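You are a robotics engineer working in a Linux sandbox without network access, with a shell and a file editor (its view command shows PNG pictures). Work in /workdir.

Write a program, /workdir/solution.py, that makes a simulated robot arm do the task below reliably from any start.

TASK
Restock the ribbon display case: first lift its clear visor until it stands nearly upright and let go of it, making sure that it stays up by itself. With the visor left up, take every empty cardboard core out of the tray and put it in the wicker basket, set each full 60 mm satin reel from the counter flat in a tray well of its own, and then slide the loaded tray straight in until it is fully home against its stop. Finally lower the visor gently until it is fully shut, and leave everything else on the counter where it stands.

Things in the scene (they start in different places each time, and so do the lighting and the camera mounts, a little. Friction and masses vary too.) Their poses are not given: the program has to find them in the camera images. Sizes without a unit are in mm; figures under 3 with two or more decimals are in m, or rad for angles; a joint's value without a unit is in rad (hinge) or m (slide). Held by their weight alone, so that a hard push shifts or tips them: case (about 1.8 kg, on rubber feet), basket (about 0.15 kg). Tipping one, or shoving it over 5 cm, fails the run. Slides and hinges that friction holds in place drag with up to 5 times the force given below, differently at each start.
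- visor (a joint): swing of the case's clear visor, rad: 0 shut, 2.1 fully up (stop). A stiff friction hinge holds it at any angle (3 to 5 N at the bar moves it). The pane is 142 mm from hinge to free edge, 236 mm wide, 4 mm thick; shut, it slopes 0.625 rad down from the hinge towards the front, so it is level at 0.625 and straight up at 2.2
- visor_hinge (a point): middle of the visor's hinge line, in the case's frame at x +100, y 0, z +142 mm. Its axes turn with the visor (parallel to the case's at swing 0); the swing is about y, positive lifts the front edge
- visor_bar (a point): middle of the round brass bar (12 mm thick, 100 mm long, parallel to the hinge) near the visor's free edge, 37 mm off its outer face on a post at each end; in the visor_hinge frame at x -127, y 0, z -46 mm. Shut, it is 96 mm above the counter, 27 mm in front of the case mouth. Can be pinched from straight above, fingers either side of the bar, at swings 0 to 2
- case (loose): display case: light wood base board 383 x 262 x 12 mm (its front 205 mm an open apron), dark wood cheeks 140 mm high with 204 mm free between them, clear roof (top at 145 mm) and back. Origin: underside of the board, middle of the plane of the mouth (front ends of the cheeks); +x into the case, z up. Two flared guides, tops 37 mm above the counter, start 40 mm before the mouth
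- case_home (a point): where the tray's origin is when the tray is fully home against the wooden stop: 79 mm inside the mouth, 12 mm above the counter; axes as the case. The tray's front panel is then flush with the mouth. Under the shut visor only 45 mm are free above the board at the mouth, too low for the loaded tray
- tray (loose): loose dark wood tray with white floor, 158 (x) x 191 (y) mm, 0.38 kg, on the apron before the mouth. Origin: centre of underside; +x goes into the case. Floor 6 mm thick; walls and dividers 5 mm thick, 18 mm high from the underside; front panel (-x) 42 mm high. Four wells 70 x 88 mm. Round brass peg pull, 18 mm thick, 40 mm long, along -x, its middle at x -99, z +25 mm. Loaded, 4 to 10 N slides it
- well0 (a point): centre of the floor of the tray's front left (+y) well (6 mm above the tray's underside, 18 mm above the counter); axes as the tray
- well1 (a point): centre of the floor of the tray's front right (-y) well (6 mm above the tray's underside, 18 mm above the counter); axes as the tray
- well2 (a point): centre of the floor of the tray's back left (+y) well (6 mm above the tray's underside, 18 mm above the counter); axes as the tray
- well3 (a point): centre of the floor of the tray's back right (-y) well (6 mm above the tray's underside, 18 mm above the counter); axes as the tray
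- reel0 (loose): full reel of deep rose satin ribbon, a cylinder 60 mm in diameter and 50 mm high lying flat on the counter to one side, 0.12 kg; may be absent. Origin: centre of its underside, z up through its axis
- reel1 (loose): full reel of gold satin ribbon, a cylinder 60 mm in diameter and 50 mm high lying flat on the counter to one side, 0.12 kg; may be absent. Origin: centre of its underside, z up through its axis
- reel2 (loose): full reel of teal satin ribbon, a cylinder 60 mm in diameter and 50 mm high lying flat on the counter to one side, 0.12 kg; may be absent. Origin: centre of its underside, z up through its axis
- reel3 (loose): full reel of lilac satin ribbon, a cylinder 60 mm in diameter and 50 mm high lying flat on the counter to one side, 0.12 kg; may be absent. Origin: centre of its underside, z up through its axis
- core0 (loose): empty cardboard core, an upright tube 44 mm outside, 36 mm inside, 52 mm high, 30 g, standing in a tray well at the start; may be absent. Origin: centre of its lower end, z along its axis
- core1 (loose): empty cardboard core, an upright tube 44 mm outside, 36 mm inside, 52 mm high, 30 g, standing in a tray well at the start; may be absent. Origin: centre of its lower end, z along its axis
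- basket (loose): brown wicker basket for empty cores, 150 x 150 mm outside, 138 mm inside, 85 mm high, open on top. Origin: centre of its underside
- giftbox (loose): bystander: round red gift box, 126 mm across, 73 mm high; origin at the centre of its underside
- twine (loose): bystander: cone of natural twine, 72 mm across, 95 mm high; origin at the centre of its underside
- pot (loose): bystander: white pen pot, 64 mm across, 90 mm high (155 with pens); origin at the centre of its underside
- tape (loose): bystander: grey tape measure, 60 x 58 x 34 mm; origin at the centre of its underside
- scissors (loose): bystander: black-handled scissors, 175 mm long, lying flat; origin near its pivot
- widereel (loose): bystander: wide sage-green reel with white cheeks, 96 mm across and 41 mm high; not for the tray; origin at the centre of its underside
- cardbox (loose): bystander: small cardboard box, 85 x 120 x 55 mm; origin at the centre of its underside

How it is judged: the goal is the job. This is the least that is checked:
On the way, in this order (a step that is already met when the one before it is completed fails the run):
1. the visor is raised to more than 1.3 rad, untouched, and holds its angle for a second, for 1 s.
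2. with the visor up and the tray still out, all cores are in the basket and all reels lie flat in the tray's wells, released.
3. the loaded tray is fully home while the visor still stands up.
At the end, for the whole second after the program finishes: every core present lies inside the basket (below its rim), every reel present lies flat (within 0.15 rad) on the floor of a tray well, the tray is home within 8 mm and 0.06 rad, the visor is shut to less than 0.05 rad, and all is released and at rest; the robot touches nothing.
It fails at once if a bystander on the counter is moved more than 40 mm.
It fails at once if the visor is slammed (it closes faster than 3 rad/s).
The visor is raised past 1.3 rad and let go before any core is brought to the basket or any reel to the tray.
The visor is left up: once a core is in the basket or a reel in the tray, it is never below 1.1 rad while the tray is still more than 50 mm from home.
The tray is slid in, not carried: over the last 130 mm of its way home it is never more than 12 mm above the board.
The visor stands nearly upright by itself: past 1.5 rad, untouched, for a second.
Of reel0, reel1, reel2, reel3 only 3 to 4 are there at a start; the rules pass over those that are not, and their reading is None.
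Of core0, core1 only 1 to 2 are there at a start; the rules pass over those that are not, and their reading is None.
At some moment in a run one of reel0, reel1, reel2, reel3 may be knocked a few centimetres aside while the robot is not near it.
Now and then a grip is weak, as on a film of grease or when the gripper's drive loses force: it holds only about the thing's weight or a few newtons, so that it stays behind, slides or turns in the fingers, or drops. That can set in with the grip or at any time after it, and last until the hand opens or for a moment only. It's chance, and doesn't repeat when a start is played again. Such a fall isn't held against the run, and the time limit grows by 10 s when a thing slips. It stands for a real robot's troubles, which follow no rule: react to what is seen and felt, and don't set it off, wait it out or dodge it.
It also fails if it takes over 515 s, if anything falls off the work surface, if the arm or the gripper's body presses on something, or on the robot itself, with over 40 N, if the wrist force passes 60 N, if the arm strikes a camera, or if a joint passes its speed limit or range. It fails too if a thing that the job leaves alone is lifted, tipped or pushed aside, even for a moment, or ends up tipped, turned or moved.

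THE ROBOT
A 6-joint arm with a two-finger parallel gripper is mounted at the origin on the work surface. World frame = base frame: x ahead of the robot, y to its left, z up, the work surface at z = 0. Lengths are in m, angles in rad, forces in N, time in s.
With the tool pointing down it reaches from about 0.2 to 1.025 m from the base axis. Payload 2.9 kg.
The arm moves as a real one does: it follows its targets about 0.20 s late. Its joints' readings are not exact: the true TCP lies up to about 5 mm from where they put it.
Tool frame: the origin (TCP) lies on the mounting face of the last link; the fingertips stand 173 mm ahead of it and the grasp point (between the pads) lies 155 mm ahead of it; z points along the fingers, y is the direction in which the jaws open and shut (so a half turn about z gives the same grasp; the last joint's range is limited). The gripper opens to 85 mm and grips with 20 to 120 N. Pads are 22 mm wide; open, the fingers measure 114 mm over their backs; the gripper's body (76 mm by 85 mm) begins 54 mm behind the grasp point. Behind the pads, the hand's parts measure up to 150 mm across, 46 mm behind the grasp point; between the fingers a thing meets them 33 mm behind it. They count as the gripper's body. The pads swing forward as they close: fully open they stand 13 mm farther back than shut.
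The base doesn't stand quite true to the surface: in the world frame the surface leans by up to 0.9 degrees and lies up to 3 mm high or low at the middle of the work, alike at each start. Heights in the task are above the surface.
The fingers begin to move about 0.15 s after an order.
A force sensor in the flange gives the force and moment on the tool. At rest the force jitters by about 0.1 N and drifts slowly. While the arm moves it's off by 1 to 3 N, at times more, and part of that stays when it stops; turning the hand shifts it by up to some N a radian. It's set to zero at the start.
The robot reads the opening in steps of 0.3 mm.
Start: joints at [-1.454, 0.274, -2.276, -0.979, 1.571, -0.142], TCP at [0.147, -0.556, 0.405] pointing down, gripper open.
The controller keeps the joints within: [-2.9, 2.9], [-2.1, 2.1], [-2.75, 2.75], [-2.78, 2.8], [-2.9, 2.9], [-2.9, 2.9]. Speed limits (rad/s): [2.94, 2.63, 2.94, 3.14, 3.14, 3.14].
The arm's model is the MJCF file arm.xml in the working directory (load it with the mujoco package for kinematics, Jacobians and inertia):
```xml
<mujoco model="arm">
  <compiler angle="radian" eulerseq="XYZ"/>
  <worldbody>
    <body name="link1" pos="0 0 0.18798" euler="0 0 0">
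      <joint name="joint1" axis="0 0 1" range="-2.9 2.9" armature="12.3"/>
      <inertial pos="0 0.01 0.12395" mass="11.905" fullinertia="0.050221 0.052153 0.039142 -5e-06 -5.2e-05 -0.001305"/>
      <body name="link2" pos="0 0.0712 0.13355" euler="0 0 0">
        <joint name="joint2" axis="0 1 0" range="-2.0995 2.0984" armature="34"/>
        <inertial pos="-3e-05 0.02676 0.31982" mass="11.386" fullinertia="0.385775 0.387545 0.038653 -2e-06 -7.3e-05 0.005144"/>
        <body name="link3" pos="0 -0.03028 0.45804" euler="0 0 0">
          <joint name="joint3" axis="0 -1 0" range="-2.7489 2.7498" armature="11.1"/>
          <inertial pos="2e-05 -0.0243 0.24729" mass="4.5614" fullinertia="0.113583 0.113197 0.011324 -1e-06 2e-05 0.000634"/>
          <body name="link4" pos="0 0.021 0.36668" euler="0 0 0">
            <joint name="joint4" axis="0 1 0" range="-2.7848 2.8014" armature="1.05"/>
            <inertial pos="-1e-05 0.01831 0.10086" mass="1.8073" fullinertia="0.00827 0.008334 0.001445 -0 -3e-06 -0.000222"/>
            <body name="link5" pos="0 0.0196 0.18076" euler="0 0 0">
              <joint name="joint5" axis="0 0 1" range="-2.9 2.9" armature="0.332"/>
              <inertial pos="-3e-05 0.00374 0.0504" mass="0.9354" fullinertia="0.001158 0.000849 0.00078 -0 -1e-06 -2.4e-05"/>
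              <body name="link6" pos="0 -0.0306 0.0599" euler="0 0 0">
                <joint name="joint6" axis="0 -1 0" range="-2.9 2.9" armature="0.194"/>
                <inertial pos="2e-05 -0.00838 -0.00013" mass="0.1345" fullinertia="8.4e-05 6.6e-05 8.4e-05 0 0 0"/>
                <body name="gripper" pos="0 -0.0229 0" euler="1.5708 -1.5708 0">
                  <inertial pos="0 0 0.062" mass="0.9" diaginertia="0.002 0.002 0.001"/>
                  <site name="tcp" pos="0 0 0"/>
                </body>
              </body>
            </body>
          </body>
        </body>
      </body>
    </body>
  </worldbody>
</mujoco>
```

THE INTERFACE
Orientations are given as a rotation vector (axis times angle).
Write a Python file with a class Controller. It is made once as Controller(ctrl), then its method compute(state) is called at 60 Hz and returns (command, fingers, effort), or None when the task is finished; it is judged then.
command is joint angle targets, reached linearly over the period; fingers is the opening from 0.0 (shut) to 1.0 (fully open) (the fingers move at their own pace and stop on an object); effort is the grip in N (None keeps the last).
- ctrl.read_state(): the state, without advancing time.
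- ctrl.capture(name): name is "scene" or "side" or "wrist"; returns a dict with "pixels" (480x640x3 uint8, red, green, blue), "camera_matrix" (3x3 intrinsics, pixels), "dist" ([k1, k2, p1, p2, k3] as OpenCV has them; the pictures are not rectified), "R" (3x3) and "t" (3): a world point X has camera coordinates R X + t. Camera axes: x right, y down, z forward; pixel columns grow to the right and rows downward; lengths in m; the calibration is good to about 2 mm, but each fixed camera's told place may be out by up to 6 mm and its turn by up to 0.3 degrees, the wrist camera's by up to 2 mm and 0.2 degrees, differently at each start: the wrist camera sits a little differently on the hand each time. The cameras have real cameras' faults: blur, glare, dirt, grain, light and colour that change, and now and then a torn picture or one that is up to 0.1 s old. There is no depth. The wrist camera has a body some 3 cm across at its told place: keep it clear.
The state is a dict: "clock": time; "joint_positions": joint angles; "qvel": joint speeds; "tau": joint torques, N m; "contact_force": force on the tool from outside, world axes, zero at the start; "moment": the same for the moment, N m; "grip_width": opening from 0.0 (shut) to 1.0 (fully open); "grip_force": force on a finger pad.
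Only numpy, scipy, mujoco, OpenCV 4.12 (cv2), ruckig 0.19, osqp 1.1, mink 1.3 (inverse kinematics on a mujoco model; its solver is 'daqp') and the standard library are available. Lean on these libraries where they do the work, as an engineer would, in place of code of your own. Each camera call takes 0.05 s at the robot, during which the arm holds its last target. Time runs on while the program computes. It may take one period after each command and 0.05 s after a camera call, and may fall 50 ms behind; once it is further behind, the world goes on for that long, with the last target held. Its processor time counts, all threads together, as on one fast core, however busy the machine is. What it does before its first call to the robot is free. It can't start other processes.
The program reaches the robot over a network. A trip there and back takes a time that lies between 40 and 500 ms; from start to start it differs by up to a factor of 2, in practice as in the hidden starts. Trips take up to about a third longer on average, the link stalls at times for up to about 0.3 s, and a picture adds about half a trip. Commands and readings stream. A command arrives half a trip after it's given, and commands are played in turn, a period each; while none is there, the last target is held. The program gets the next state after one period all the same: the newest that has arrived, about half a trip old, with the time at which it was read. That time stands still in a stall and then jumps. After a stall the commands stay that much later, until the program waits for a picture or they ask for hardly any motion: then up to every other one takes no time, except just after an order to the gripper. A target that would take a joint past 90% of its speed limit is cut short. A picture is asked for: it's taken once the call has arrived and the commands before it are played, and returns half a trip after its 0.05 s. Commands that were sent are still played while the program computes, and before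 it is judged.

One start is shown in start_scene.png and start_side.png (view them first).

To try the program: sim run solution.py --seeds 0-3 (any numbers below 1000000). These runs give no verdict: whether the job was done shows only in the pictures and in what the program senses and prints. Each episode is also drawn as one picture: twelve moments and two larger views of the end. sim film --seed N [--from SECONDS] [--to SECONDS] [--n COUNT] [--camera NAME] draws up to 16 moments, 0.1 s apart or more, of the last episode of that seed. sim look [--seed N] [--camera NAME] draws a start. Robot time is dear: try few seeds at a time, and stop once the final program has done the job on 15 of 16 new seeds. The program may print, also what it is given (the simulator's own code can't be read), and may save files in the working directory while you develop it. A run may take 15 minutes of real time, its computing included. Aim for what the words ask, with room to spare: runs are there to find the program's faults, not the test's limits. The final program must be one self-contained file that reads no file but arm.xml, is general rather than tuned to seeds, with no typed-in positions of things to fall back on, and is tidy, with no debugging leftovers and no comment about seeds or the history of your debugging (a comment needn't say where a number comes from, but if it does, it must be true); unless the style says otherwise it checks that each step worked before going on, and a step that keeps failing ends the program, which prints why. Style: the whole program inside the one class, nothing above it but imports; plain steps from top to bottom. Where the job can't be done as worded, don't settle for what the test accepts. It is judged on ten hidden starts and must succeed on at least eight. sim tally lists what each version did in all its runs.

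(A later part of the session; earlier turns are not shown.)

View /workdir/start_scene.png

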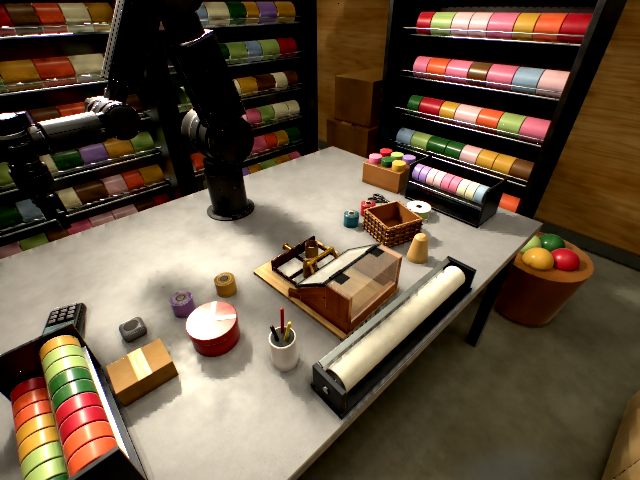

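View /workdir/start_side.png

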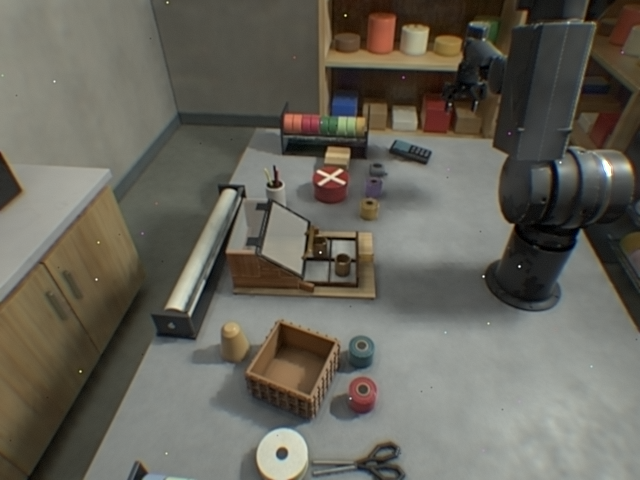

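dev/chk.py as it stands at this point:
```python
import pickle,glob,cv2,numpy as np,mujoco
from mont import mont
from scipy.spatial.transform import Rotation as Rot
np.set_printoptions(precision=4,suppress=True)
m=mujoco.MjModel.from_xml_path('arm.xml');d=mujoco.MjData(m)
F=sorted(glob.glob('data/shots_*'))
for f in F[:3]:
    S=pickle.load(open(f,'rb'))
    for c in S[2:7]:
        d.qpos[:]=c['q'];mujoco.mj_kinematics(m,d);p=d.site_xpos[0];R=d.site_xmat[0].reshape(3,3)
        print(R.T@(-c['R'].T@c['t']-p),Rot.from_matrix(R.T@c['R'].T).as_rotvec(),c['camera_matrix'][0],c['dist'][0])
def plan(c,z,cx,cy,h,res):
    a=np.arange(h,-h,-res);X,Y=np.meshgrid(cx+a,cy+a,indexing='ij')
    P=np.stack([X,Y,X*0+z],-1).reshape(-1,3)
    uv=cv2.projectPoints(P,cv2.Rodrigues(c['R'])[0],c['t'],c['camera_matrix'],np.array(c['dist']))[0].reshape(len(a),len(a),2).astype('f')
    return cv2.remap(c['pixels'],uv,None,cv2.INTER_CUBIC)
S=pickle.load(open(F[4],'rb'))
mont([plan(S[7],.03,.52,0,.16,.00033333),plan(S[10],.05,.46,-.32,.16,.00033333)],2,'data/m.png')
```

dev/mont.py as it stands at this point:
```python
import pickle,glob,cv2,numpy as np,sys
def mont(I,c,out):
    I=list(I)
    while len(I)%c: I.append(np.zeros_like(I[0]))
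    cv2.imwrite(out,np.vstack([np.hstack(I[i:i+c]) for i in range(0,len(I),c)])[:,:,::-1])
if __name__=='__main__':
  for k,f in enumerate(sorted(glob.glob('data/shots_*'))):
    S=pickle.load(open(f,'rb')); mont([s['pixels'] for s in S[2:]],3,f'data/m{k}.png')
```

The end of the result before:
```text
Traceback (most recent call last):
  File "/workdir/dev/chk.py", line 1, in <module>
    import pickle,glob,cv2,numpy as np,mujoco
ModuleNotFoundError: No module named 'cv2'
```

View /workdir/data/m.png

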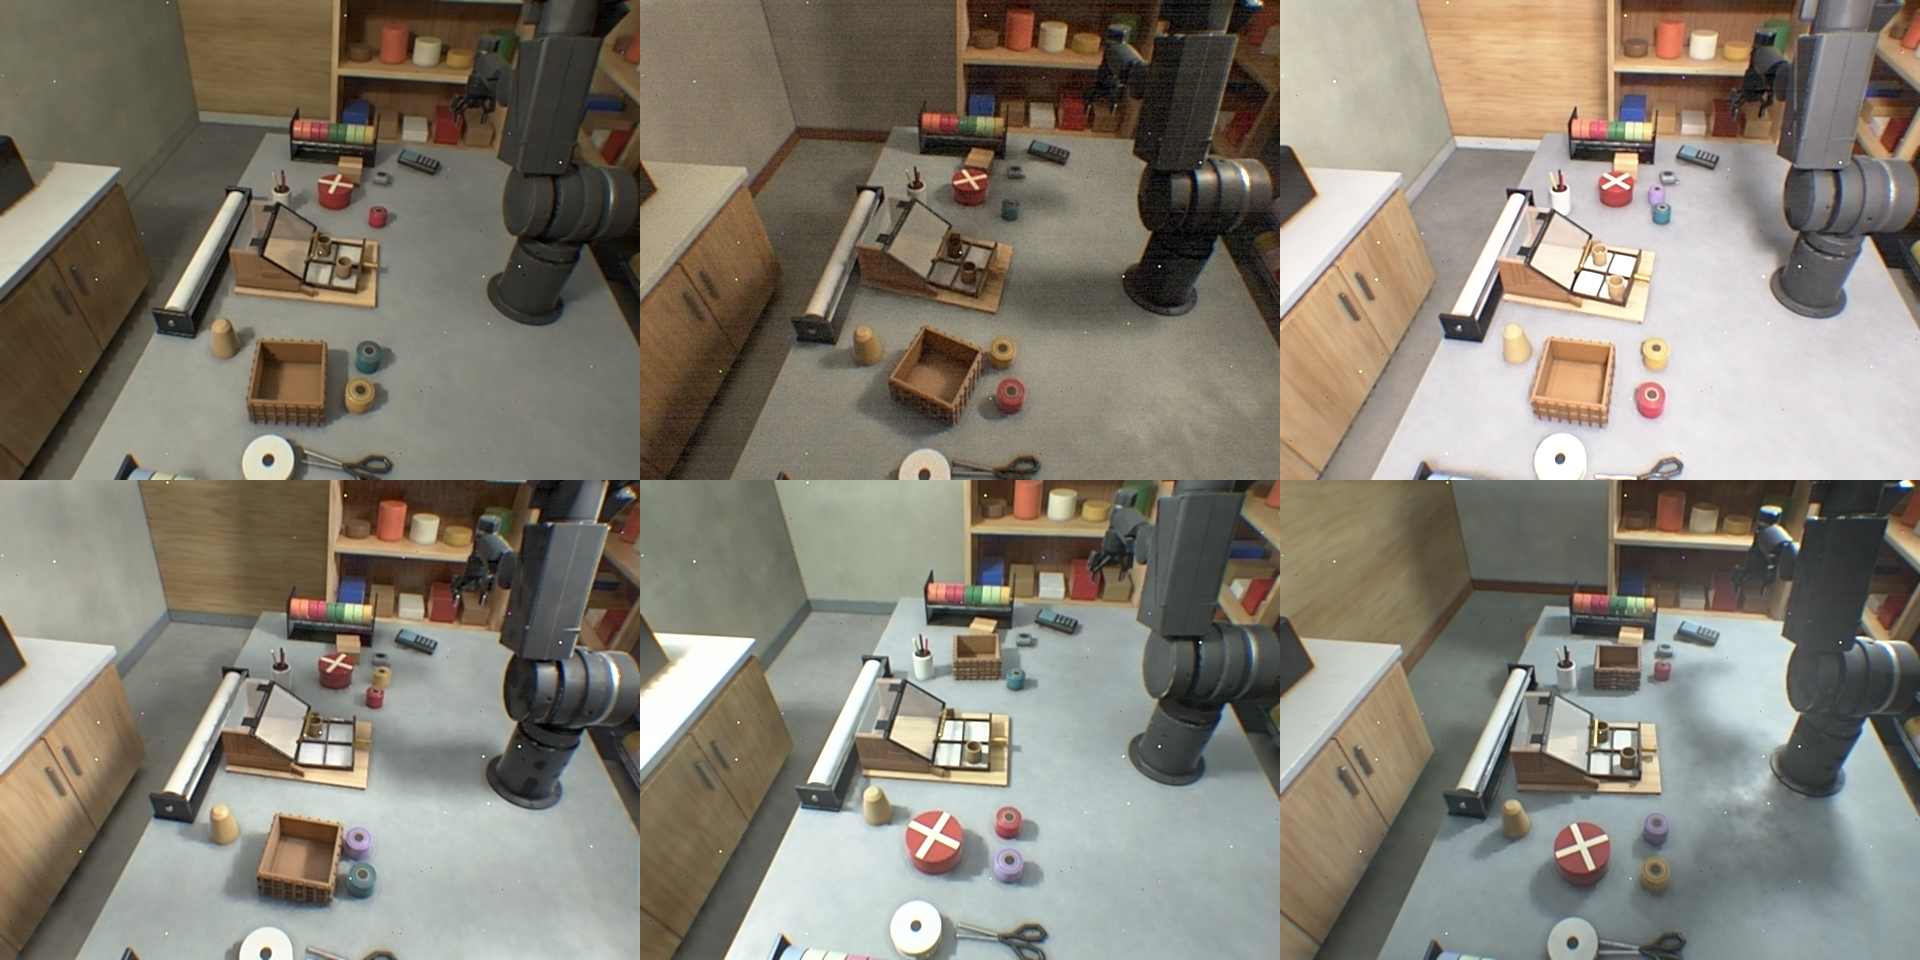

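```bash
cd /workdir; python dev/chk.py
```

View /workdir/data/m.png

```text
[ 0.0783 -0.011   0.0305] [-0.2434 -0.2431  1.5571] [605.5   0.  315.6] 0.0188
[ 0.0786 -0.011   0.0302] [-0.243  -0.2428  1.5568] [605.5   0.  315.6] 0.0188
[ 0.0787 -0.011   0.0303] [-0.243  -0.2427  1.557 ] [605.5   0.  315.6] 0.0188
[ 0.0786 -0.0115  0.0301] [-0.2427 -0.2427  1.5564] [605.5   0.  315.6] 0.0188
[ 0.0784 -0.0117  0.0307] [-0.2437 -0.243   1.5559] [605.5   0.  315.6] 0.0188
[ 0.0782 -0.011   0.0305] [-0.2434 -0.2431  1.5572] [605.5   0.  315.6] 0.0188
[ 0.0787 -0.0109  0.0302] [-0.243  -0.2428  1.5568] [605.5   0.  315.6] 0.0188
[ 0.0787 -0.0109  0.0303] [-0.243  -0.2427  1.5571] [605.5   0.  315.6] 0.0188
[ 0.0787 -0.0115  0.0301] [-0.2426 -0.2427  1.5564] [605.5   0.  315.6] 0.0188
[ 0.0784 -0.0118  0.0307] [-0.2438 -0.243   1.5558] [605.5   0.  315.6] 0.0188
[ 0.0782 -0.011   0.0305] [-0.2434 -0.2431  1.5572] [605.5   0.  315.6] 0.0188
[ 0.0787 -0.011   0.0302] [-0.243  -0.2428  1.5568] [605.5   0.  315.6] 0.0188
[ 0.0787 -0.0109  0.0303] [-0.2429 -0.2427  1.5571] [605.5   0.  315.6] 0.0188
[ 0.0787 -0.0115  0.0301] [-0.2426 -0.2427  1.5564] [605.5   0.  315.6] 0.0188
[ 0.0784 -0.0118  0.0307] [-0.2438 -0.2431  1.5558] [605.5   0.  315.6] 0.0188
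```

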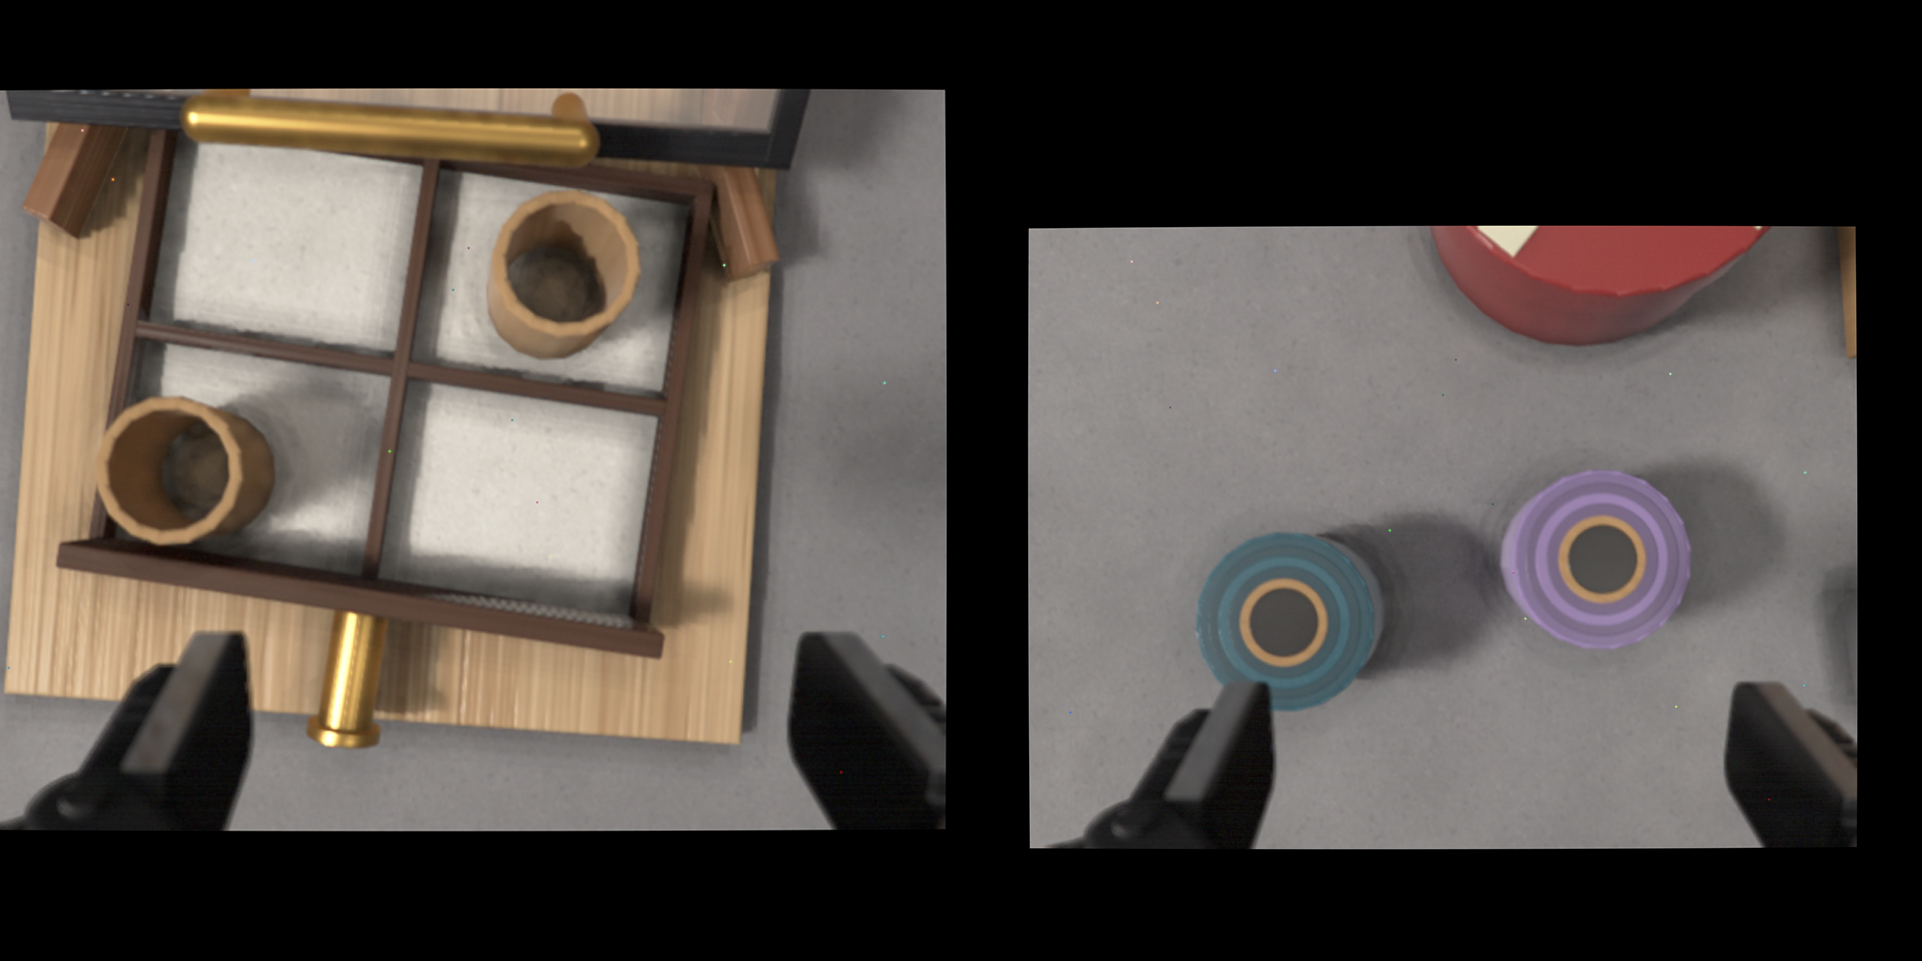

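```bash
cd /workdir; cat > dev/vis.py <<'E'
import cv2
import numpy as np
from scipy.optimize import least_squares
from scipy.spatial.transform import Rotation


class V:
    BRIGHT, WARM, VIVID = np.eye(3)
    HINGE = np.array([0.100, 0.0, 0.142])
    BAR = np.array([-0.127, 0.0, -0.046])

    @staticmethod
    def line(a, b, cue, drop=0.0, radius=0.0, step=0.005):
        a, b = np.array(a, float), np.array(b, float)
        length = np.linalg.norm(b - a)
        count = max(2, round(length / step))
        points = a + np.outer((np.arange(count) + 0.5) / count, b - a)
        return np.c_[points, np.tile([*(b - a) / length, radius, drop, *cue], (count, 1))]

    @staticmethod
    def ring(radius, z, cue, drop=0.0, count=32):
        turn = np.arange(count) * 2 * np.pi / count
        c, s = np.cos(turn), np.sin(turn)
        return np.c_[radius * c, radius * s, 0 * c + z, -s, c, np.tile([0, 0, drop, *cue], (count, 1))]

    def loop(self, corners, z, cue, drop=0.0):
        return np.vstack([self.line((*a, z), (*b, z), cue, drop) for a, b in zip(corners, corners[1:])])

    def rod(self, a, b, radius, cue):
        return np.vstack([self.line(a, b, cue, radius=radius, step=0.004), self.line(b, a, cue, radius=radius, step=0.004)])

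    def outlines(self):
        B, W, S = self.BRIGHT, self.WARM, self.VIVID
        self.board = self.loop([(-0.05, 0.131), (-0.205, 0.131), (-0.205, -0.131), (-0.05, -0.131)], 0.012, W, 0.012)
        parts = []
        for x in (-0.036, 0.039):
            for y in (-0.0465, 0.0465):
                c = [(x - 0.035, y - 0.044), (x - 0.035, y + 0.044), (x + 0.035, y + 0.044), (x + 0.035, y - 0.044)]
                parts.append(self.loop(c[1:] + c[:1] if x < 0 else c + c[:1], 0.018, 0.5 * (W - B), 0.012))
        parts.append(self.line((-0.079, 0.095, 0.042), (-0.079, -0.095, 0.042), -B, 0.042))
        parts.append(self.line((-0.071, -0.088, 0.042), (-0.071, 0.088, 0.042), 0.5 * (W - B), 0.036))
        for side in (1, -1):
            parts.append(self.line((0.06 * side, 0.0955 * side, 0.018), (-0.06 * side, 0.0955 * side, 0.018), -B, 0.018))
        self.tray_edges = np.vstack(parts)
        self.reel_edges = np.vstack([self.ring(0.012, 0.05, -0.5 * (B + W)), self.ring(0.030, 0.05, S, 0.05)])
        self.core_edges = np.vstack([self.ring(0.018, 0.052, -B), self.ring(0.022, 0.052, W, 0.052)])
        square = np.array([(1, 1), (-1, 1), (-1, -1), (1, -1), (1, 1)])
        self.basket_edges = np.vstack([self.loop(0.076 * square, 0.085, W), self.loop(0.069 * square, 0.085, -B)])
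        self.bar_edges = self.rod(self.BAR + (0, -0.044, 0), self.BAR + (0, 0.044, 0), 0.006, W)
        tip = 0.142 * np.array([-np.cos(0.625), 0, -np.sin(0.625)])
        side = np.array([0, 0.118, 0])
        self.frame_edges = np.vstack([self.line(0.15*tip + side, tip + side, -B), self.line(tip + side, tip - side, -B), self.line(tip - side, 0.15*tip - side, -B)])

    @staticmethod
    def placed(edges, pose):
        """pose x y z yaw [pitch roll]"""
        turn = Rotation.from_euler("ZYX", np.r_[pose[3:], 0, 0, 0][:3]).as_matrix()
        return np.c_[edges[:, :3] @ turn.T + pose[:3], edges[:, 3:6] @ turn.T, edges[:, 6:]]

    def swung(self, edges, swing):
        return self.placed(edges, np.r_[self.HINGE, 0, swing])

    @staticmethod
    def prepare(shot):
        rgb = cv2.GaussianBlur(cv2.medianBlur(shot["pixels"], 3).astype(np.float32), (0, 0), 0.8)
        log = np.log(rgb + 30)
        r, g, b = cv2.split(log)
        shot["cues"] = cv2.merge([(r + g + b) / 3, 1.5*(r - b), 1.5*(np.maximum(np.maximum(r, g), b) - np.minimum(np.minimum(r, g), b))])
        clear = np.ones(r.shape, np.uint8)
        clear[345:, :200] = clear[345:, 525:] = 0
        clear[:4] = clear[-4:] = clear[:, :4] = clear[:, -4:] = 0
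        shot["clear"] = clear
        shot["eye"] = -shot["R"].T @ shot["t"]
        return shot

    @staticmethod
    def project(shot, points):
        local = points @ shot["R"].T + shot["t"]
        flat = local[..., :2] / np.maximum(local[..., 2:], 0.01)
        r2 = np.minimum((flat ** 2).sum(-1, keepdims=True), 2.0)
        k, matrix = shot["dist"], shot["camera_matrix"]
        return flat * (1 + k[0] * r2 + k[1] * r2 ** 2) * np.diag(matrix)[:2] + matrix[:2, 2]

    @staticmethod
    def sample(image, pixels):
        return cv2.remap(image, pixels.astype(np.float32), None, cv2.INTER_LINEAR)

    @staticmethod
    def silhouette(edges, eye):
        points, along = edges[:, :3], edges[:, 3:6]
        view = eye - points
        outward = np.cross(along, view)
        outward /= np.linalg.norm(outward, axis=1, keepdims=True)
        points = points + edges[:, 6:7] * outward
        points[:, 2] -= edges[:, 7] * (along[:, 1] * view[:, 0] > along[:, 0] * view[:, 1])
        return points, outward

    def search(self, shot, edges, level, centre, reach, yaws=(0.0,), count=1, cell=0.002):
        top = level + np.median(edges[:, 2])
        half = int(np.linalg.norm(edges[:, :2], axis=1).max() / cell) + 12
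        span = int(reach / cell)
        axis = cell * np.arange(-span - half, span + half + 1)
        x, y = np.meshgrid(centre[0] + axis, centre[1] + axis)
        pixels = self.project(shot, np.dstack([x, y, 0 * x + top]))
        plan = cv2.GaussianBlur(self.sample(shot["cues"], pixels), (0, 0), 0.7)
        clear = cv2.erode(self.sample(shot["clear"], pixels), np.ones((5, 5), np.uint8))
        cues, kinds = np.unique(edges[:, 8:], axis=0, return_inverse=True)
        fields = []
        for cue in cues:
            gy, gx = np.gradient(plan @ cue.astype(np.float32))
            fields.append(cv2.GaussianBlur(np.dstack([gx, gy]) * (clear / (np.hypot(gx, gy) + 0.04))[..., None], (0, 0), 0.7))
        scores = []
        for yaw in yaws:
            world = self.placed(edges, np.r_[centre[:2], level, yaw])
            points, _ = self.silhouette(world, shot["eye"])
            rays = points - shot["eye"]
            spots = shot["eye"][:2] + rays[:, :2] * (top - shot["eye"][2]) / rays[:, 2:]
            col, row = np.clip(np.rint((spots - centre[:2]) / cell).astype(int) + half, 0, 2 * half).T
            stencils = np.zeros((len(cues), 2 * half + 1, 2 * half + 1, 2), np.float32)
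            np.add.at(stencils, (kinds, row, col), np.c_[-world[:, 4], world[:, 3]] / len(edges))
            scores.append(sum(cv2.matchTemplate(f, s, cv2.TM_CCORR) for f, s in zip(fields, stencils)))
        scores = np.array(scores)
        found = []
        for _ in range(count):
            turn, row, col = np.unravel_index(scores.argmax(), scores.shape)
            found.append((scores[turn, row, col], np.array([centre[0] + (col - span) * cell, centre[1] + (row - span) * cell, level, yaws[turn]])))
            scores[:, max(row - 15, 0):row + 16, max(col - 15, 0):col + 16] = -1
        return found

    def match(self, shot, edges, reach):
        points, outward = self.silhouette(edges, shot["eye"])
        pixels = self.project(shot, points)
        along = self.project(shot, points + 0.001 * edges[:, 3:6]) - pixels
        normals = np.c_[-along[:, 1], along[:, 0]] / np.linalg.norm(along, axis=1, keepdims=True)
        offsets = np.arange(-reach - 1.5, reach + 1.6, 0.25)
        probes = pixels[:, None] + offsets[:, None] * normals[:, None]
        visible = self.sample(shot["clear"], probes).all(axis=1)
        profile = np.einsum("npc,nc->np", self.sample(shot["cues"], probes), edges[:, 8:])
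        fall = profile[:, :-12] - profile[:, 12:]
        offsets = offsets[6:-6]
        best = (fall * (1 - 0.3 * (offsets / reach) ** 2)).argmax(axis=1)
        strength = fall[np.arange(len(best)), best]
        good = visible & (strength > 0.06) & (best > 0) & (best < len(offsets) - 1)
        return pixels + offsets[best, None] * normals, normals, good * np.clip(strength / 0.2, 0, 1), visible

    def fit(self, shots, model, start, slack):
        start, slack = np.array(start, float), np.array(slack, float)
        free = slack > 0
        step = np.zeros(free.sum())

        def values(step):
            result = start.copy()
            result[free] += step * slack[free]
            return result

        def misses(step):
            edges = model(values(step))
            return np.concatenate([w * ((self.project(shot, self.silhouette(edges, shot["eye"])[0]) - hits) * normals).sum(axis=1)
                                   for shot, (hits, normals, w, _) in zip(shots, matches)] + [step])

        for reach in (9, 5, 3):
            matches = [self.match(shot, model(values(step)), reach) for shot in shots]
            step = least_squares(misses, step, loss="cauchy", f_scale=reach / 4, max_nfev=8).x
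        matches = [self.match(shot, model(values(step)), 2) for shot in shots]
        visible = np.concatenate([m[3] for m in matches])
        support = np.concatenate([m[2] for m in matches]).sum() / max(visible.sum(), 0.6 * len(visible))
        return values(step), support
E
cat > dev/t1.py <<'E'
import pickle,glob,time
from vis import *
from mont import mont
np.set_printoptions(precision=4,suppress=True,linewidth=150)
v=V();v.outlines()
def draw(s,e,col=(0,255,0)):
    im=s.setdefault('dbg',s['pixels'].copy())
    for u in v.project(s,v.silhouette(e,s['eye'])[0]):
        if abs(u).max()<2000: cv2.circle(im,tuple(np.rint(u*8).astype(int)),8,col,-1,cv2.LINE_AA,3)
for k,f in enumerate(sorted(glob.glob('data/shots_*'))):
    S=[v.prepare(s) for s in pickle.load(open(f,'rb'))[2:]]
    print('====',k);t=time.time()
    sc,p=v.search(S[1],v.board,0,np.array([.65,0]),.15,np.arange(-.5,.5,.025))[0];print('board',sc,p,time.time()-t)
    ce=np.vstack([v.board,v.swung(v.bar_edges,0),v.swung(v.frame_edges,0)])
    for idx in [[1],[4],[5],[6],[7],[1,4,5,6,7]]:
        c,su=v.fit([S[i] for i in idx],lambda x:v.placed(ce,x),np.r_[p,0,0],[.01,.01,.005,.05,.01,.01]);print('case',idx,c,su)
    for i in [1,4,5,6,7]: draw(S[i],v.placed(ce,c))
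    print(time.time()-t)
    sc,p=v.search(S[1],v.tray_edges,.012,c[:2]-[.1,0],.06,c[3]+np.arange(-.3,.3,.03))[0];print('tray',sc,p)
    for idx in [[1],[4],[5],[7]]:
        c,su=v.fit([S[i] for i in idx],lambda x:v.placed(v.tray_edges,x),p,[.01,.01,.005,.05]);print('tray',idx,c,su);draw(S[idx[0]],v.placed(v.tray_edges,c),(0,255,255))
    tr=c
    for i in [1,4,5]:
      for sc,p in v.search(S[i],v.core_edges,tr[2]+.006,tr[:2],.08,count=3):
        c,su=v.fit([S[i]],lambda x:v.placed(v.core_edges,x),p,[.01,.01,0,0]);print('core',i,round(sc,2),c,round(su,2));draw(S[i],v.placed(v.core_edges,c),(255,0,255))
    for i in [0,2,3,8]:
        for sc,p in v.search(S[i],v.reel_edges,0,S[i]['eye'],.28,count=3):
            c,su=v.fit([S[i]],lambda x:v.placed(v.reel_edges,x),p,[.01,.01,.005,0]);print('reel',i,round(sc,2),c,round(su,2));draw(S[i],v.placed(v.reel_edges,c))
    for i in [0,1,2]:
        sc,p=v.search(S[i],v.basket_edges,0,S[i]['eye'],.2,np.arange(-.78,.78,.06))[0]
        c,su=v.fit([S[i]],lambda x:v.placed(v.basket_edges,x),p,[.01,.01,0,.05]);print('basket',i,round(sc,2),c,round(su,2));draw(S[i],v.placed(v.basket_edges,c),(255,255,0))
    print(time.time()-t)
    mont([s['dbg'] for s in S],3,f'data/m{k}.png')
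E
python dev/t1.py
```

View /workdir/data/m2.png

```text
==== 0
board 0.73785865 [ 0.632 -0.016  0.    -0.15 ] 0.39206433296203613
case [1] [ 0.6311 -0.0135 -0.0104 -0.1373  0.0316 -0.0357] 0.8589758415611423
case [4] [ 0.6318 -0.0149 -0.0067 -0.1437  0.018  -0.0038] 0.8315905421629719
case [5] [ 0.6325 -0.0143 -0.0054 -0.1392  0.0146 -0.0202] 0.7449786050266094
case [6] [ 0.6246 -0.0165 -0.001  -0.1498  0.0942 -0.0745] 0.6692219534410319
case [7] [ 0.6232 -0.0293 -0.0325 -0.1478  0.103   0.0059] 0.7351532816886902
case [1, 4, 5, 6, 7] [ 0.6319 -0.0141 -0.0065 -0.1387  0.0194 -0.0171] 0.7244554248006865
0.6317200660705566
tray 0.4259926 [ 0.5559 -0.0021  0.012  -0.1987]
tray [1] [ 0.5553 -0.0021  0.0109 -0.2135] 0.681230128219739
tray [4] [ 0.5552 -0.0024  0.0081 -0.2161] 0.5869933037384616
tray [5] [ 0.5554 -0.0028  0.0085 -0.2117] 0.4885707733568208
tray [7] [ 0.5543 -0.0035  0.0074 -0.2172] 0.5392044674963332
core 1 0.71 [0.5308 0.0446 0.0134 0.    ] 0.95
core 1 0.54 [ 0.5821 -0.05    0.0134  0.    ] 0.83
core 1 0.23 [0.4746 0.0369 0.0134 0.    ] 0.25
core 4 0.64 [0.5316 0.0446 0.0134 0.    ] 0.82
core 4 0.45 [ 0.5826 -0.0498  0.0134  0.    ] 0.55
core 4 0.2 [0.5626 0.0408 0.0134 0.    ] 0.12
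core 5 0.63 [0.5317 0.0443 0.0134 0.    ] 0.93
core 5 0.46 [ 0.5828 -0.0503  0.0134  0.    ] 0.69
core 5 0.33 [0.6039 0.0788 0.0134 0.    ] 0.27
reel 0 0.38 [ 0.4204 -0.2654 -0.026   0.    ] 0.88
reel 0 0.2 [ 0.679  -0.1353 -0.0202  0.    ] 0.18
reel 0 0.2 [ 0.6104 -0.1142 -0.0003  0.    ] 0.34
reel 2 0.76 [ 0.4282  0.2712 -0.0214  0.    ] 0.92
reel 2 0.75 [ 0.4028  0.3789 -0.027   0.    ] 0.89
reel 2 0.35 [ 0.566   0.5732 -0.0522  0.    ] 0.5
reel 3 0.75 [ 0.4314  0.2734 -0.0124  0.    ] 0.89
reel 3 0.67 [ 0.4071  0.3812 -0.0169  0.    ] 0.93
reel 3 0.21 [ 0.506   0.317  -0.0002  0.    ] 0.21
reel 8 0.41 [ 0.4243 -0.2669 -0.0102  0.    ] 0.89
reel 8 0.14 [ 0.5196 -0.3547  0.0004  0.    ] 0.12
reel 8 0.11 [ 0.5222 -0.3084 -0.0001  0.    ] 0.08
basket 0 0.14 [ 0.6395 -0.3372  0.      0.515 ] 0.15
basket 1 0.23 [ 0.5335 -0.0153  0.     -0.1482] 0.32
basket 2 0.55 [ 0.5677  0.3536  0.     -0.3277] 0.76
2.451881170272827
==== 1
board 0.6788117 [ 0.618 -0.014  0.    -0.15 ] 0.37836647033691406
case [1] [ 0.6175 -0.0119 -0.0002 -0.1381 -0.0011 -0.0083] 0.8647501306156072
case [4] [ 0.6173 -0.0118 -0.0041 -0.1401  0.0121 -0.0064] 0.7262221402243564
case [5] [ 0.6174 -0.0132 -0.0033 -0.1425  0.0085  0.0116] 0.7024062293213468
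case [6] [ 0.6104 -0.013   0.0002 -0.1416  0.0877 -0.0655] 0.7481150660904343
case [7] [ 0.6124 -0.0187 -0.0053 -0.1222  0.0697  0.1084] 0.5727760610569451
case [1, 4, 5, 6, 7] [ 0.6174 -0.0113 -0.0042 -0.1365  0.0127 -0.0151] 0.6569776990229175
0.6068050861358643
tray 0.33929062 [ 0.5394  0.0027  0.012  -0.2265]
tray [1] [ 0.5398  0.0041  0.01   -0.2196] 0.41983619601878164
tray [4] [ 0.5399  0.0044  0.0088 -0.221 ] 0.4896516710943571
tray [5] [ 0.5402  0.0044  0.0085 -0.2185] 0.496021871194202
tray [7] [ 0.5415  0.0032  0.0087 -0.22  ] 0.5187292611189246
core 1 0.45 [ 0.5632 -0.0476  0.0147  0.    ] 0.64
core 1 0.23 [0.6038 0.0263 0.0147 0.    ] 0.22
core 1 0.19 [0.5903 0.0838 0.0147 0.    ] 0.22
core 4 0.56 [ 0.5635 -0.0478  0.0147  0.    ] 0.65
core 4 0.24 [0.5847 0.0841 0.0147 0.    ] 0.2
core 4 0.2 [ 0.4618 -0.0256  0.0147  0.    ] 0.12
core 5 0.56 [ 0.5633 -0.0477  0.0147  0.    ] 0.7
core 5 0.24 [0.5895 0.0811 0.0147 0.    ] 0.2
core 5 0.22 [0.6042 0.0279 0.0147 0.    ] 0.14
reel 0 0.67 [ 0.4283 -0.2738 -0.0189  0.    ] 0.95
reel 0 0.2 [ 0.5491 -0.1246 -0.0003  0.    ] 0.15
reel 0 0.19 [ 0.6616 -0.1398 -0.0008  0.    ] 0.14
reel 2 0.78 [ 0.4304  0.2751 -0.0179  0.    ] 1.0
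reel 2 0.45 [ 0.4077  0.3843 -0.0274  0.    ] 0.95
reel 2 0.28 [0.6265 0.3245 0.0006 0.    ] 0.3
reel 3 0.77 [ 0.433   0.2772 -0.011   0.    ] 1.0
reel 3 0.38 [ 0.4121  0.3866 -0.0162  0.    ] 0.86
reel 3 0.22 [0.4147 0.2438 0.0002 0.    ] 0.09
reel 8 0.72 [ 0.4312 -0.2747 -0.0068  0.    ] 1.0
reel 8 0.17 [ 0.4357 -0.3172  0.0038  0.    ] 0.11
reel 8 0.14 [ 0.4073 -0.3098  0.0021  0.    ] 0.11
basket 0 0.14 [ 0.6293 -0.2089  0.      0.1457] 0.2
basket 1 0.22 [ 0.517  -0.034   0.     -0.1395] 0.33
basket 2 0.51 [0.5605 0.3686 0.     0.1572] 0.75
2.445235252380371
==== 2
board 0.750245 [ 0.612 -0.014  0.     0.05 ] 0.3713853359222412
case [1] [ 0.6119 -0.0147  0.0007  0.0408  0.0065 -0.0044] 0.8790028597055216
case [4] [ 0.6122 -0.0137 -0.0038  0.0451  0.0162 -0.0163] 0.7339461351197863
case [5] [ 0.612  -0.014  -0.0038  0.0463  0.0222 -0.0217] 0.7476896304975856
case [6] [ 0.6052 -0.0179  0.0006  0.0392  0.0958 -0.0638] 0.7636851629877908
case [7] [ 0.6067 -0.0336 -0.0182  0.048   0.0697  0.1193] 0.6355876701849478
case [1, 4, 5, 6, 7] [ 0.612  -0.0146 -0.0031  0.0412  0.0165 -0.0123] 0.6992270384070485
0.6120626926422119
tray 0.4386868 [ 0.526  -0.0206  0.012  -0.0188]
tray [1] [ 0.5238 -0.0199  0.0114 -0.0203] 0.5264910060442612
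tray [4] [ 0.5294 -0.02    0.0101 -0.0194] 0.5527041007706602
tray [5] [ 0.5231 -0.0201  0.0118 -0.019 ] 0.5290973303295099
tray [7] [ 0.5279 -0.021   0.0093 -0.0201] 0.5875199122995627
core 1 0.68 [0.4981 0.0148 0.0153 0.    ] 0.88
core 1 0.55 [ 0.5689 -0.0667  0.0153  0.    ] 0.76
core 1 0.27 [ 0.4472 -0.0643  0.0153  0.    ] 0.24
core 4 0.57 [0.4987 0.0143 0.0153 0.    ] 0.74
core 4 0.5 [ 0.5692 -0.0671  0.0153  0.    ] 0.71
core 4 0.29 [0.5904 0.0196 0.0153 0.    ] 0.26
core 5 0.68 [0.4986 0.0142 0.0153 0.    ] 0.81
core 5 0.5 [ 0.5689 -0.0675  0.0153  0.    ] 0.81
core 5 0.29 [0.4461 0.029  0.0153 0.    ] 0.16
reel 0 0.56 [ 0.4164 -0.2607 -0.006   0.    ] 0.97
reel 0 0.22 [ 0.4198 -0.3031  0.0008  0.    ] 0.2
reel 0 0.22 [ 0.6513 -0.1034 -0.0319  0.    ] 0.23
reel 2 0.79 [ 0.4164  0.3797 -0.0214  0.    ] 0.98
reel 2 0.4 [ 0.4065  0.2752 -0.0189  0.    ] 0.93
reel 2 0.37 [0.5107 0.4244 0.0001 0.    ] 0.37
reel 3 0.75 [ 0.4202  0.3817 -0.0139  0.    ] 0.97
reel 3 0.44 [ 0.4097  0.2765 -0.0115  0.    ] 0.91
reel 3 0.24 [0.5146 0.415  0.021  0.    ] 0.27
reel 8 0.63 [ 0.418  -0.2606 -0.004   0.    ] 0.93
reel 8 0.21 [ 0.4158 -0.303   0.0036  0.    ] 0.13
reel 8 0.17 [ 0.519  -0.3314  0.0006  0.    ] 0.12
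basket 0 0.17 [ 0.5474 -0.4388  0.     -0.1369] 0.15
basket 1 0.27 [ 0.5169 -0.0394  0.      0.0424] 0.35
basket 2 0.59 [0.5705 0.3796 0.     0.1321] 0.82
2.436699628829956
==== 3
board 0.65291417 [0.626 0.036 0.    0.175] 0.3781721591949463
case [1] [ 0.6252  0.0353 -0.0078  0.1696  0.0311  0.0242] 0.8137188080996903
case [4] [ 0.6264  0.0361 -0.0044  0.1704  0.0177  0.0029] 0.8196470527290609
case [5] [ 0.6266  0.0347 -0.0037  0.1678  0.0166  0.0184] 0.7477526467187064
case [6] [0.6193 0.0349 0.0004 0.1768 0.0851 0.0504] 0.7093074984544194
case [7] [ 0.6222  0.0208 -0.0195  0.1779  0.0691  0.0857] 0.7946328600875946
case [1, 4, 5, 6, 7] [ 0.6264  0.0346 -0.0039  0.1651  0.016   0.0209] 0.6747118081816322
0.6310145854949951
tray 0.35982665 [0.5464 0.0186 0.012  0.1651]
tray [1] [0.5466 0.0204 0.011  0.1557] 0.5315482743914701
tray [4] [0.5467 0.0208 0.0084 0.1555] 0.47765354342181643
tray [5] [0.5471 0.0205 0.0087 0.1565] 0.584442660888936
tray [7] [0.5457 0.0163 0.008  0.1534] 0.4993934756326063
core 1 0.73 [0.5067 0.0463 0.014  0.    ] 1.0
core 1 0.57 [ 0.5936 -0.0216  0.014   0.    ] 0.79
core 1 0.26 [0.6081 0.0704 0.014  0.    ] 0.24
core 4 0.71 [0.5073 0.0462 0.014  0.    ] 0.97
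core 4 0.53 [ 0.5945 -0.0219  0.014   0.    ] 0.68
core 4 0.32 [0.5378 0.0274 0.014  0.    ] 0.25
core 5 0.74 [0.5076 0.046  0.014  0.    ] 0.98
core 5 0.5 [ 0.5944 -0.0223  0.014   0.    ] 0.8
core 5 0.25 [ 0.465  -0.0109  0.014   0.    ] 0.23
reel 0 0.7 [ 0.435  -0.2563 -0.0148  0.    ] 0.95
reel 0 0.47 [ 0.4084 -0.3906 -0.0196  0.    ] 0.91
reel 0 0.31 [ 0.6237 -0.3161  0.0002  0.    ] 0.28
reel 2 0.45 [ 0.4244  0.3746 -0.0224  0.    ] 0.99
reel 2 0.24 [ 0.6001  0.3417 -0.0467  0.    ] 0.21
reel 2 0.24 [ 0.5802  0.3949 -0.0005  0.    ] 0.16
reel 3 0.43 [ 0.4285  0.3757 -0.0097  0.    ] 0.99
reel 3 0.21 [ 0.5203  0.3616 -0.0099  0.    ] 0.1
reel 3 0.18 [0.4516 0.3406 0.0013 0.    ] 0.07
reel 8 0.75 [ 0.4375 -0.2573 -0.0049  0.    ] 0.92
reel 8 0.45 [ 0.4121 -0.3911 -0.0059  0.    ] 0.82
reel 8 0.26 [ 0.5061 -0.4118  0.0141  0.    ] 0.12
basket 0 0.63 [ 0.5603 -0.3658  0.     -0.0667] 0.77
basket 1 0.2 [ 0.5372 -0.0181  0.      0.1732] 0.32
basket 2 0.15 [0.575  0.3506 0.     0.0897] 0.09
2.440458059310913
==== 4
board 0.6336242 [ 0.64   0.022  0.    -0.075] 0.3848240375518799
case [1] [ 0.6401  0.0239  0.0005 -0.0691 -0.0004 -0.0121] 0.8591284862550502
case [4] [ 0.6394  0.0239 -0.0056 -0.0698  0.0164 -0.0033] 0.8751612699471601
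case [5] [ 0.6392  0.0227 -0.0057 -0.0709  0.0188  0.0176] 0.7703709439501736
case [6] [ 0.634   0.0251  0.0007 -0.0649  0.0689  0.0442] 0.8532176436502722
case [7] [ 0.6378  0.0229 -0.0066 -0.0772  0.0185  0.0155] 0.884387241835965
case [1, 4, 5, 6, 7] [ 0.6396  0.0239 -0.0024 -0.0688  0.0011 -0.0098] 0.7398026248207048
0.6305029392242432
tray 0.5168413 [ 0.5556  0.0259  0.012  -0.1588]
tray [1] [ 0.5563  0.0267  0.0093 -0.1497] 0.7408528596468685
tray [4] [ 0.5564  0.027   0.0081 -0.1519] 0.7287788946710207
tray [5] [ 0.5566  0.0268  0.0085 -0.1492] 0.7697920414272291
tray [7] [ 0.5551  0.0284  0.0084 -0.1503] 0.713169443396058
core 1 0.7 [ 0.5837 -0.0238  0.0144  0.    ] 0.9
core 1 0.68 [0.5225 0.0935 0.0144 0.    ] 1.0
core 1 0.24 [0.6278 0.064  0.0144 0.    ] 0.22
core 4 0.6 [0.5231 0.0931 0.0144 0.    ] 0.91
core 4 0.56 [ 0.5843 -0.024   0.0144  0.    ] 0.77
core 4 0.24 [ 0.4798 -0.0346  0.0144  0.    ] 0.19
core 5 0.65 [ 0.5843 -0.024   0.0144  0.    ] 0.91
core 5 0.61 [0.5232 0.0932 0.0144 0.    ] 0.95
core 5 0.36 [0.6069 0.111  0.0144 0.    ] 0.32
reel 0 0.45 [ 0.4306 -0.3743 -0.0171  0.    ] 0.98
reel 0 0.36 [ 0.4082 -0.264  -0.0244  0.    ] 0.87
reel 0 0.2 [ 0.6089 -0.3975 -0.0013  0.    ] 0.14
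reel 2 0.77 [ 0.4059  0.2706 -0.0199  0.    ] 1.0
reel 2 0.69 [ 0.4084  0.3919 -0.0267  0.    ] 0.95
reel 2 0.35 [ 0.5803  0.5476 -0.038   0.    ] 0.5
reel 3 0.75 [ 0.4088  0.2723 -0.0119  0.    ] 1.0
reel 3 0.54 [ 0.4129  0.3927 -0.012   0.    ] 0.92
reel 3 0.25 [0.4196 0.3499 0.0025 0.    ] 0.15
reel 8 0.45 [ 0.4336 -0.3741 -0.0029  0.    ] 0.94
reel 8 0.4 [ 0.4118 -0.2654 -0.0095  0.    ] 0.86
reel 8 0.16 [ 0.5106 -0.3887  0.0003  0.    ] 0.09
basket 0 0.16 [ 0.5598 -0.3919  0.      0.0905] 0.11
basket 1 0.23 [ 0.5455  0.0646  0.     -0.0637] 0.33
basket 2 0.65 [0.5766 0.3752 0.     0.0048] 0.77
2.440213680267334
```

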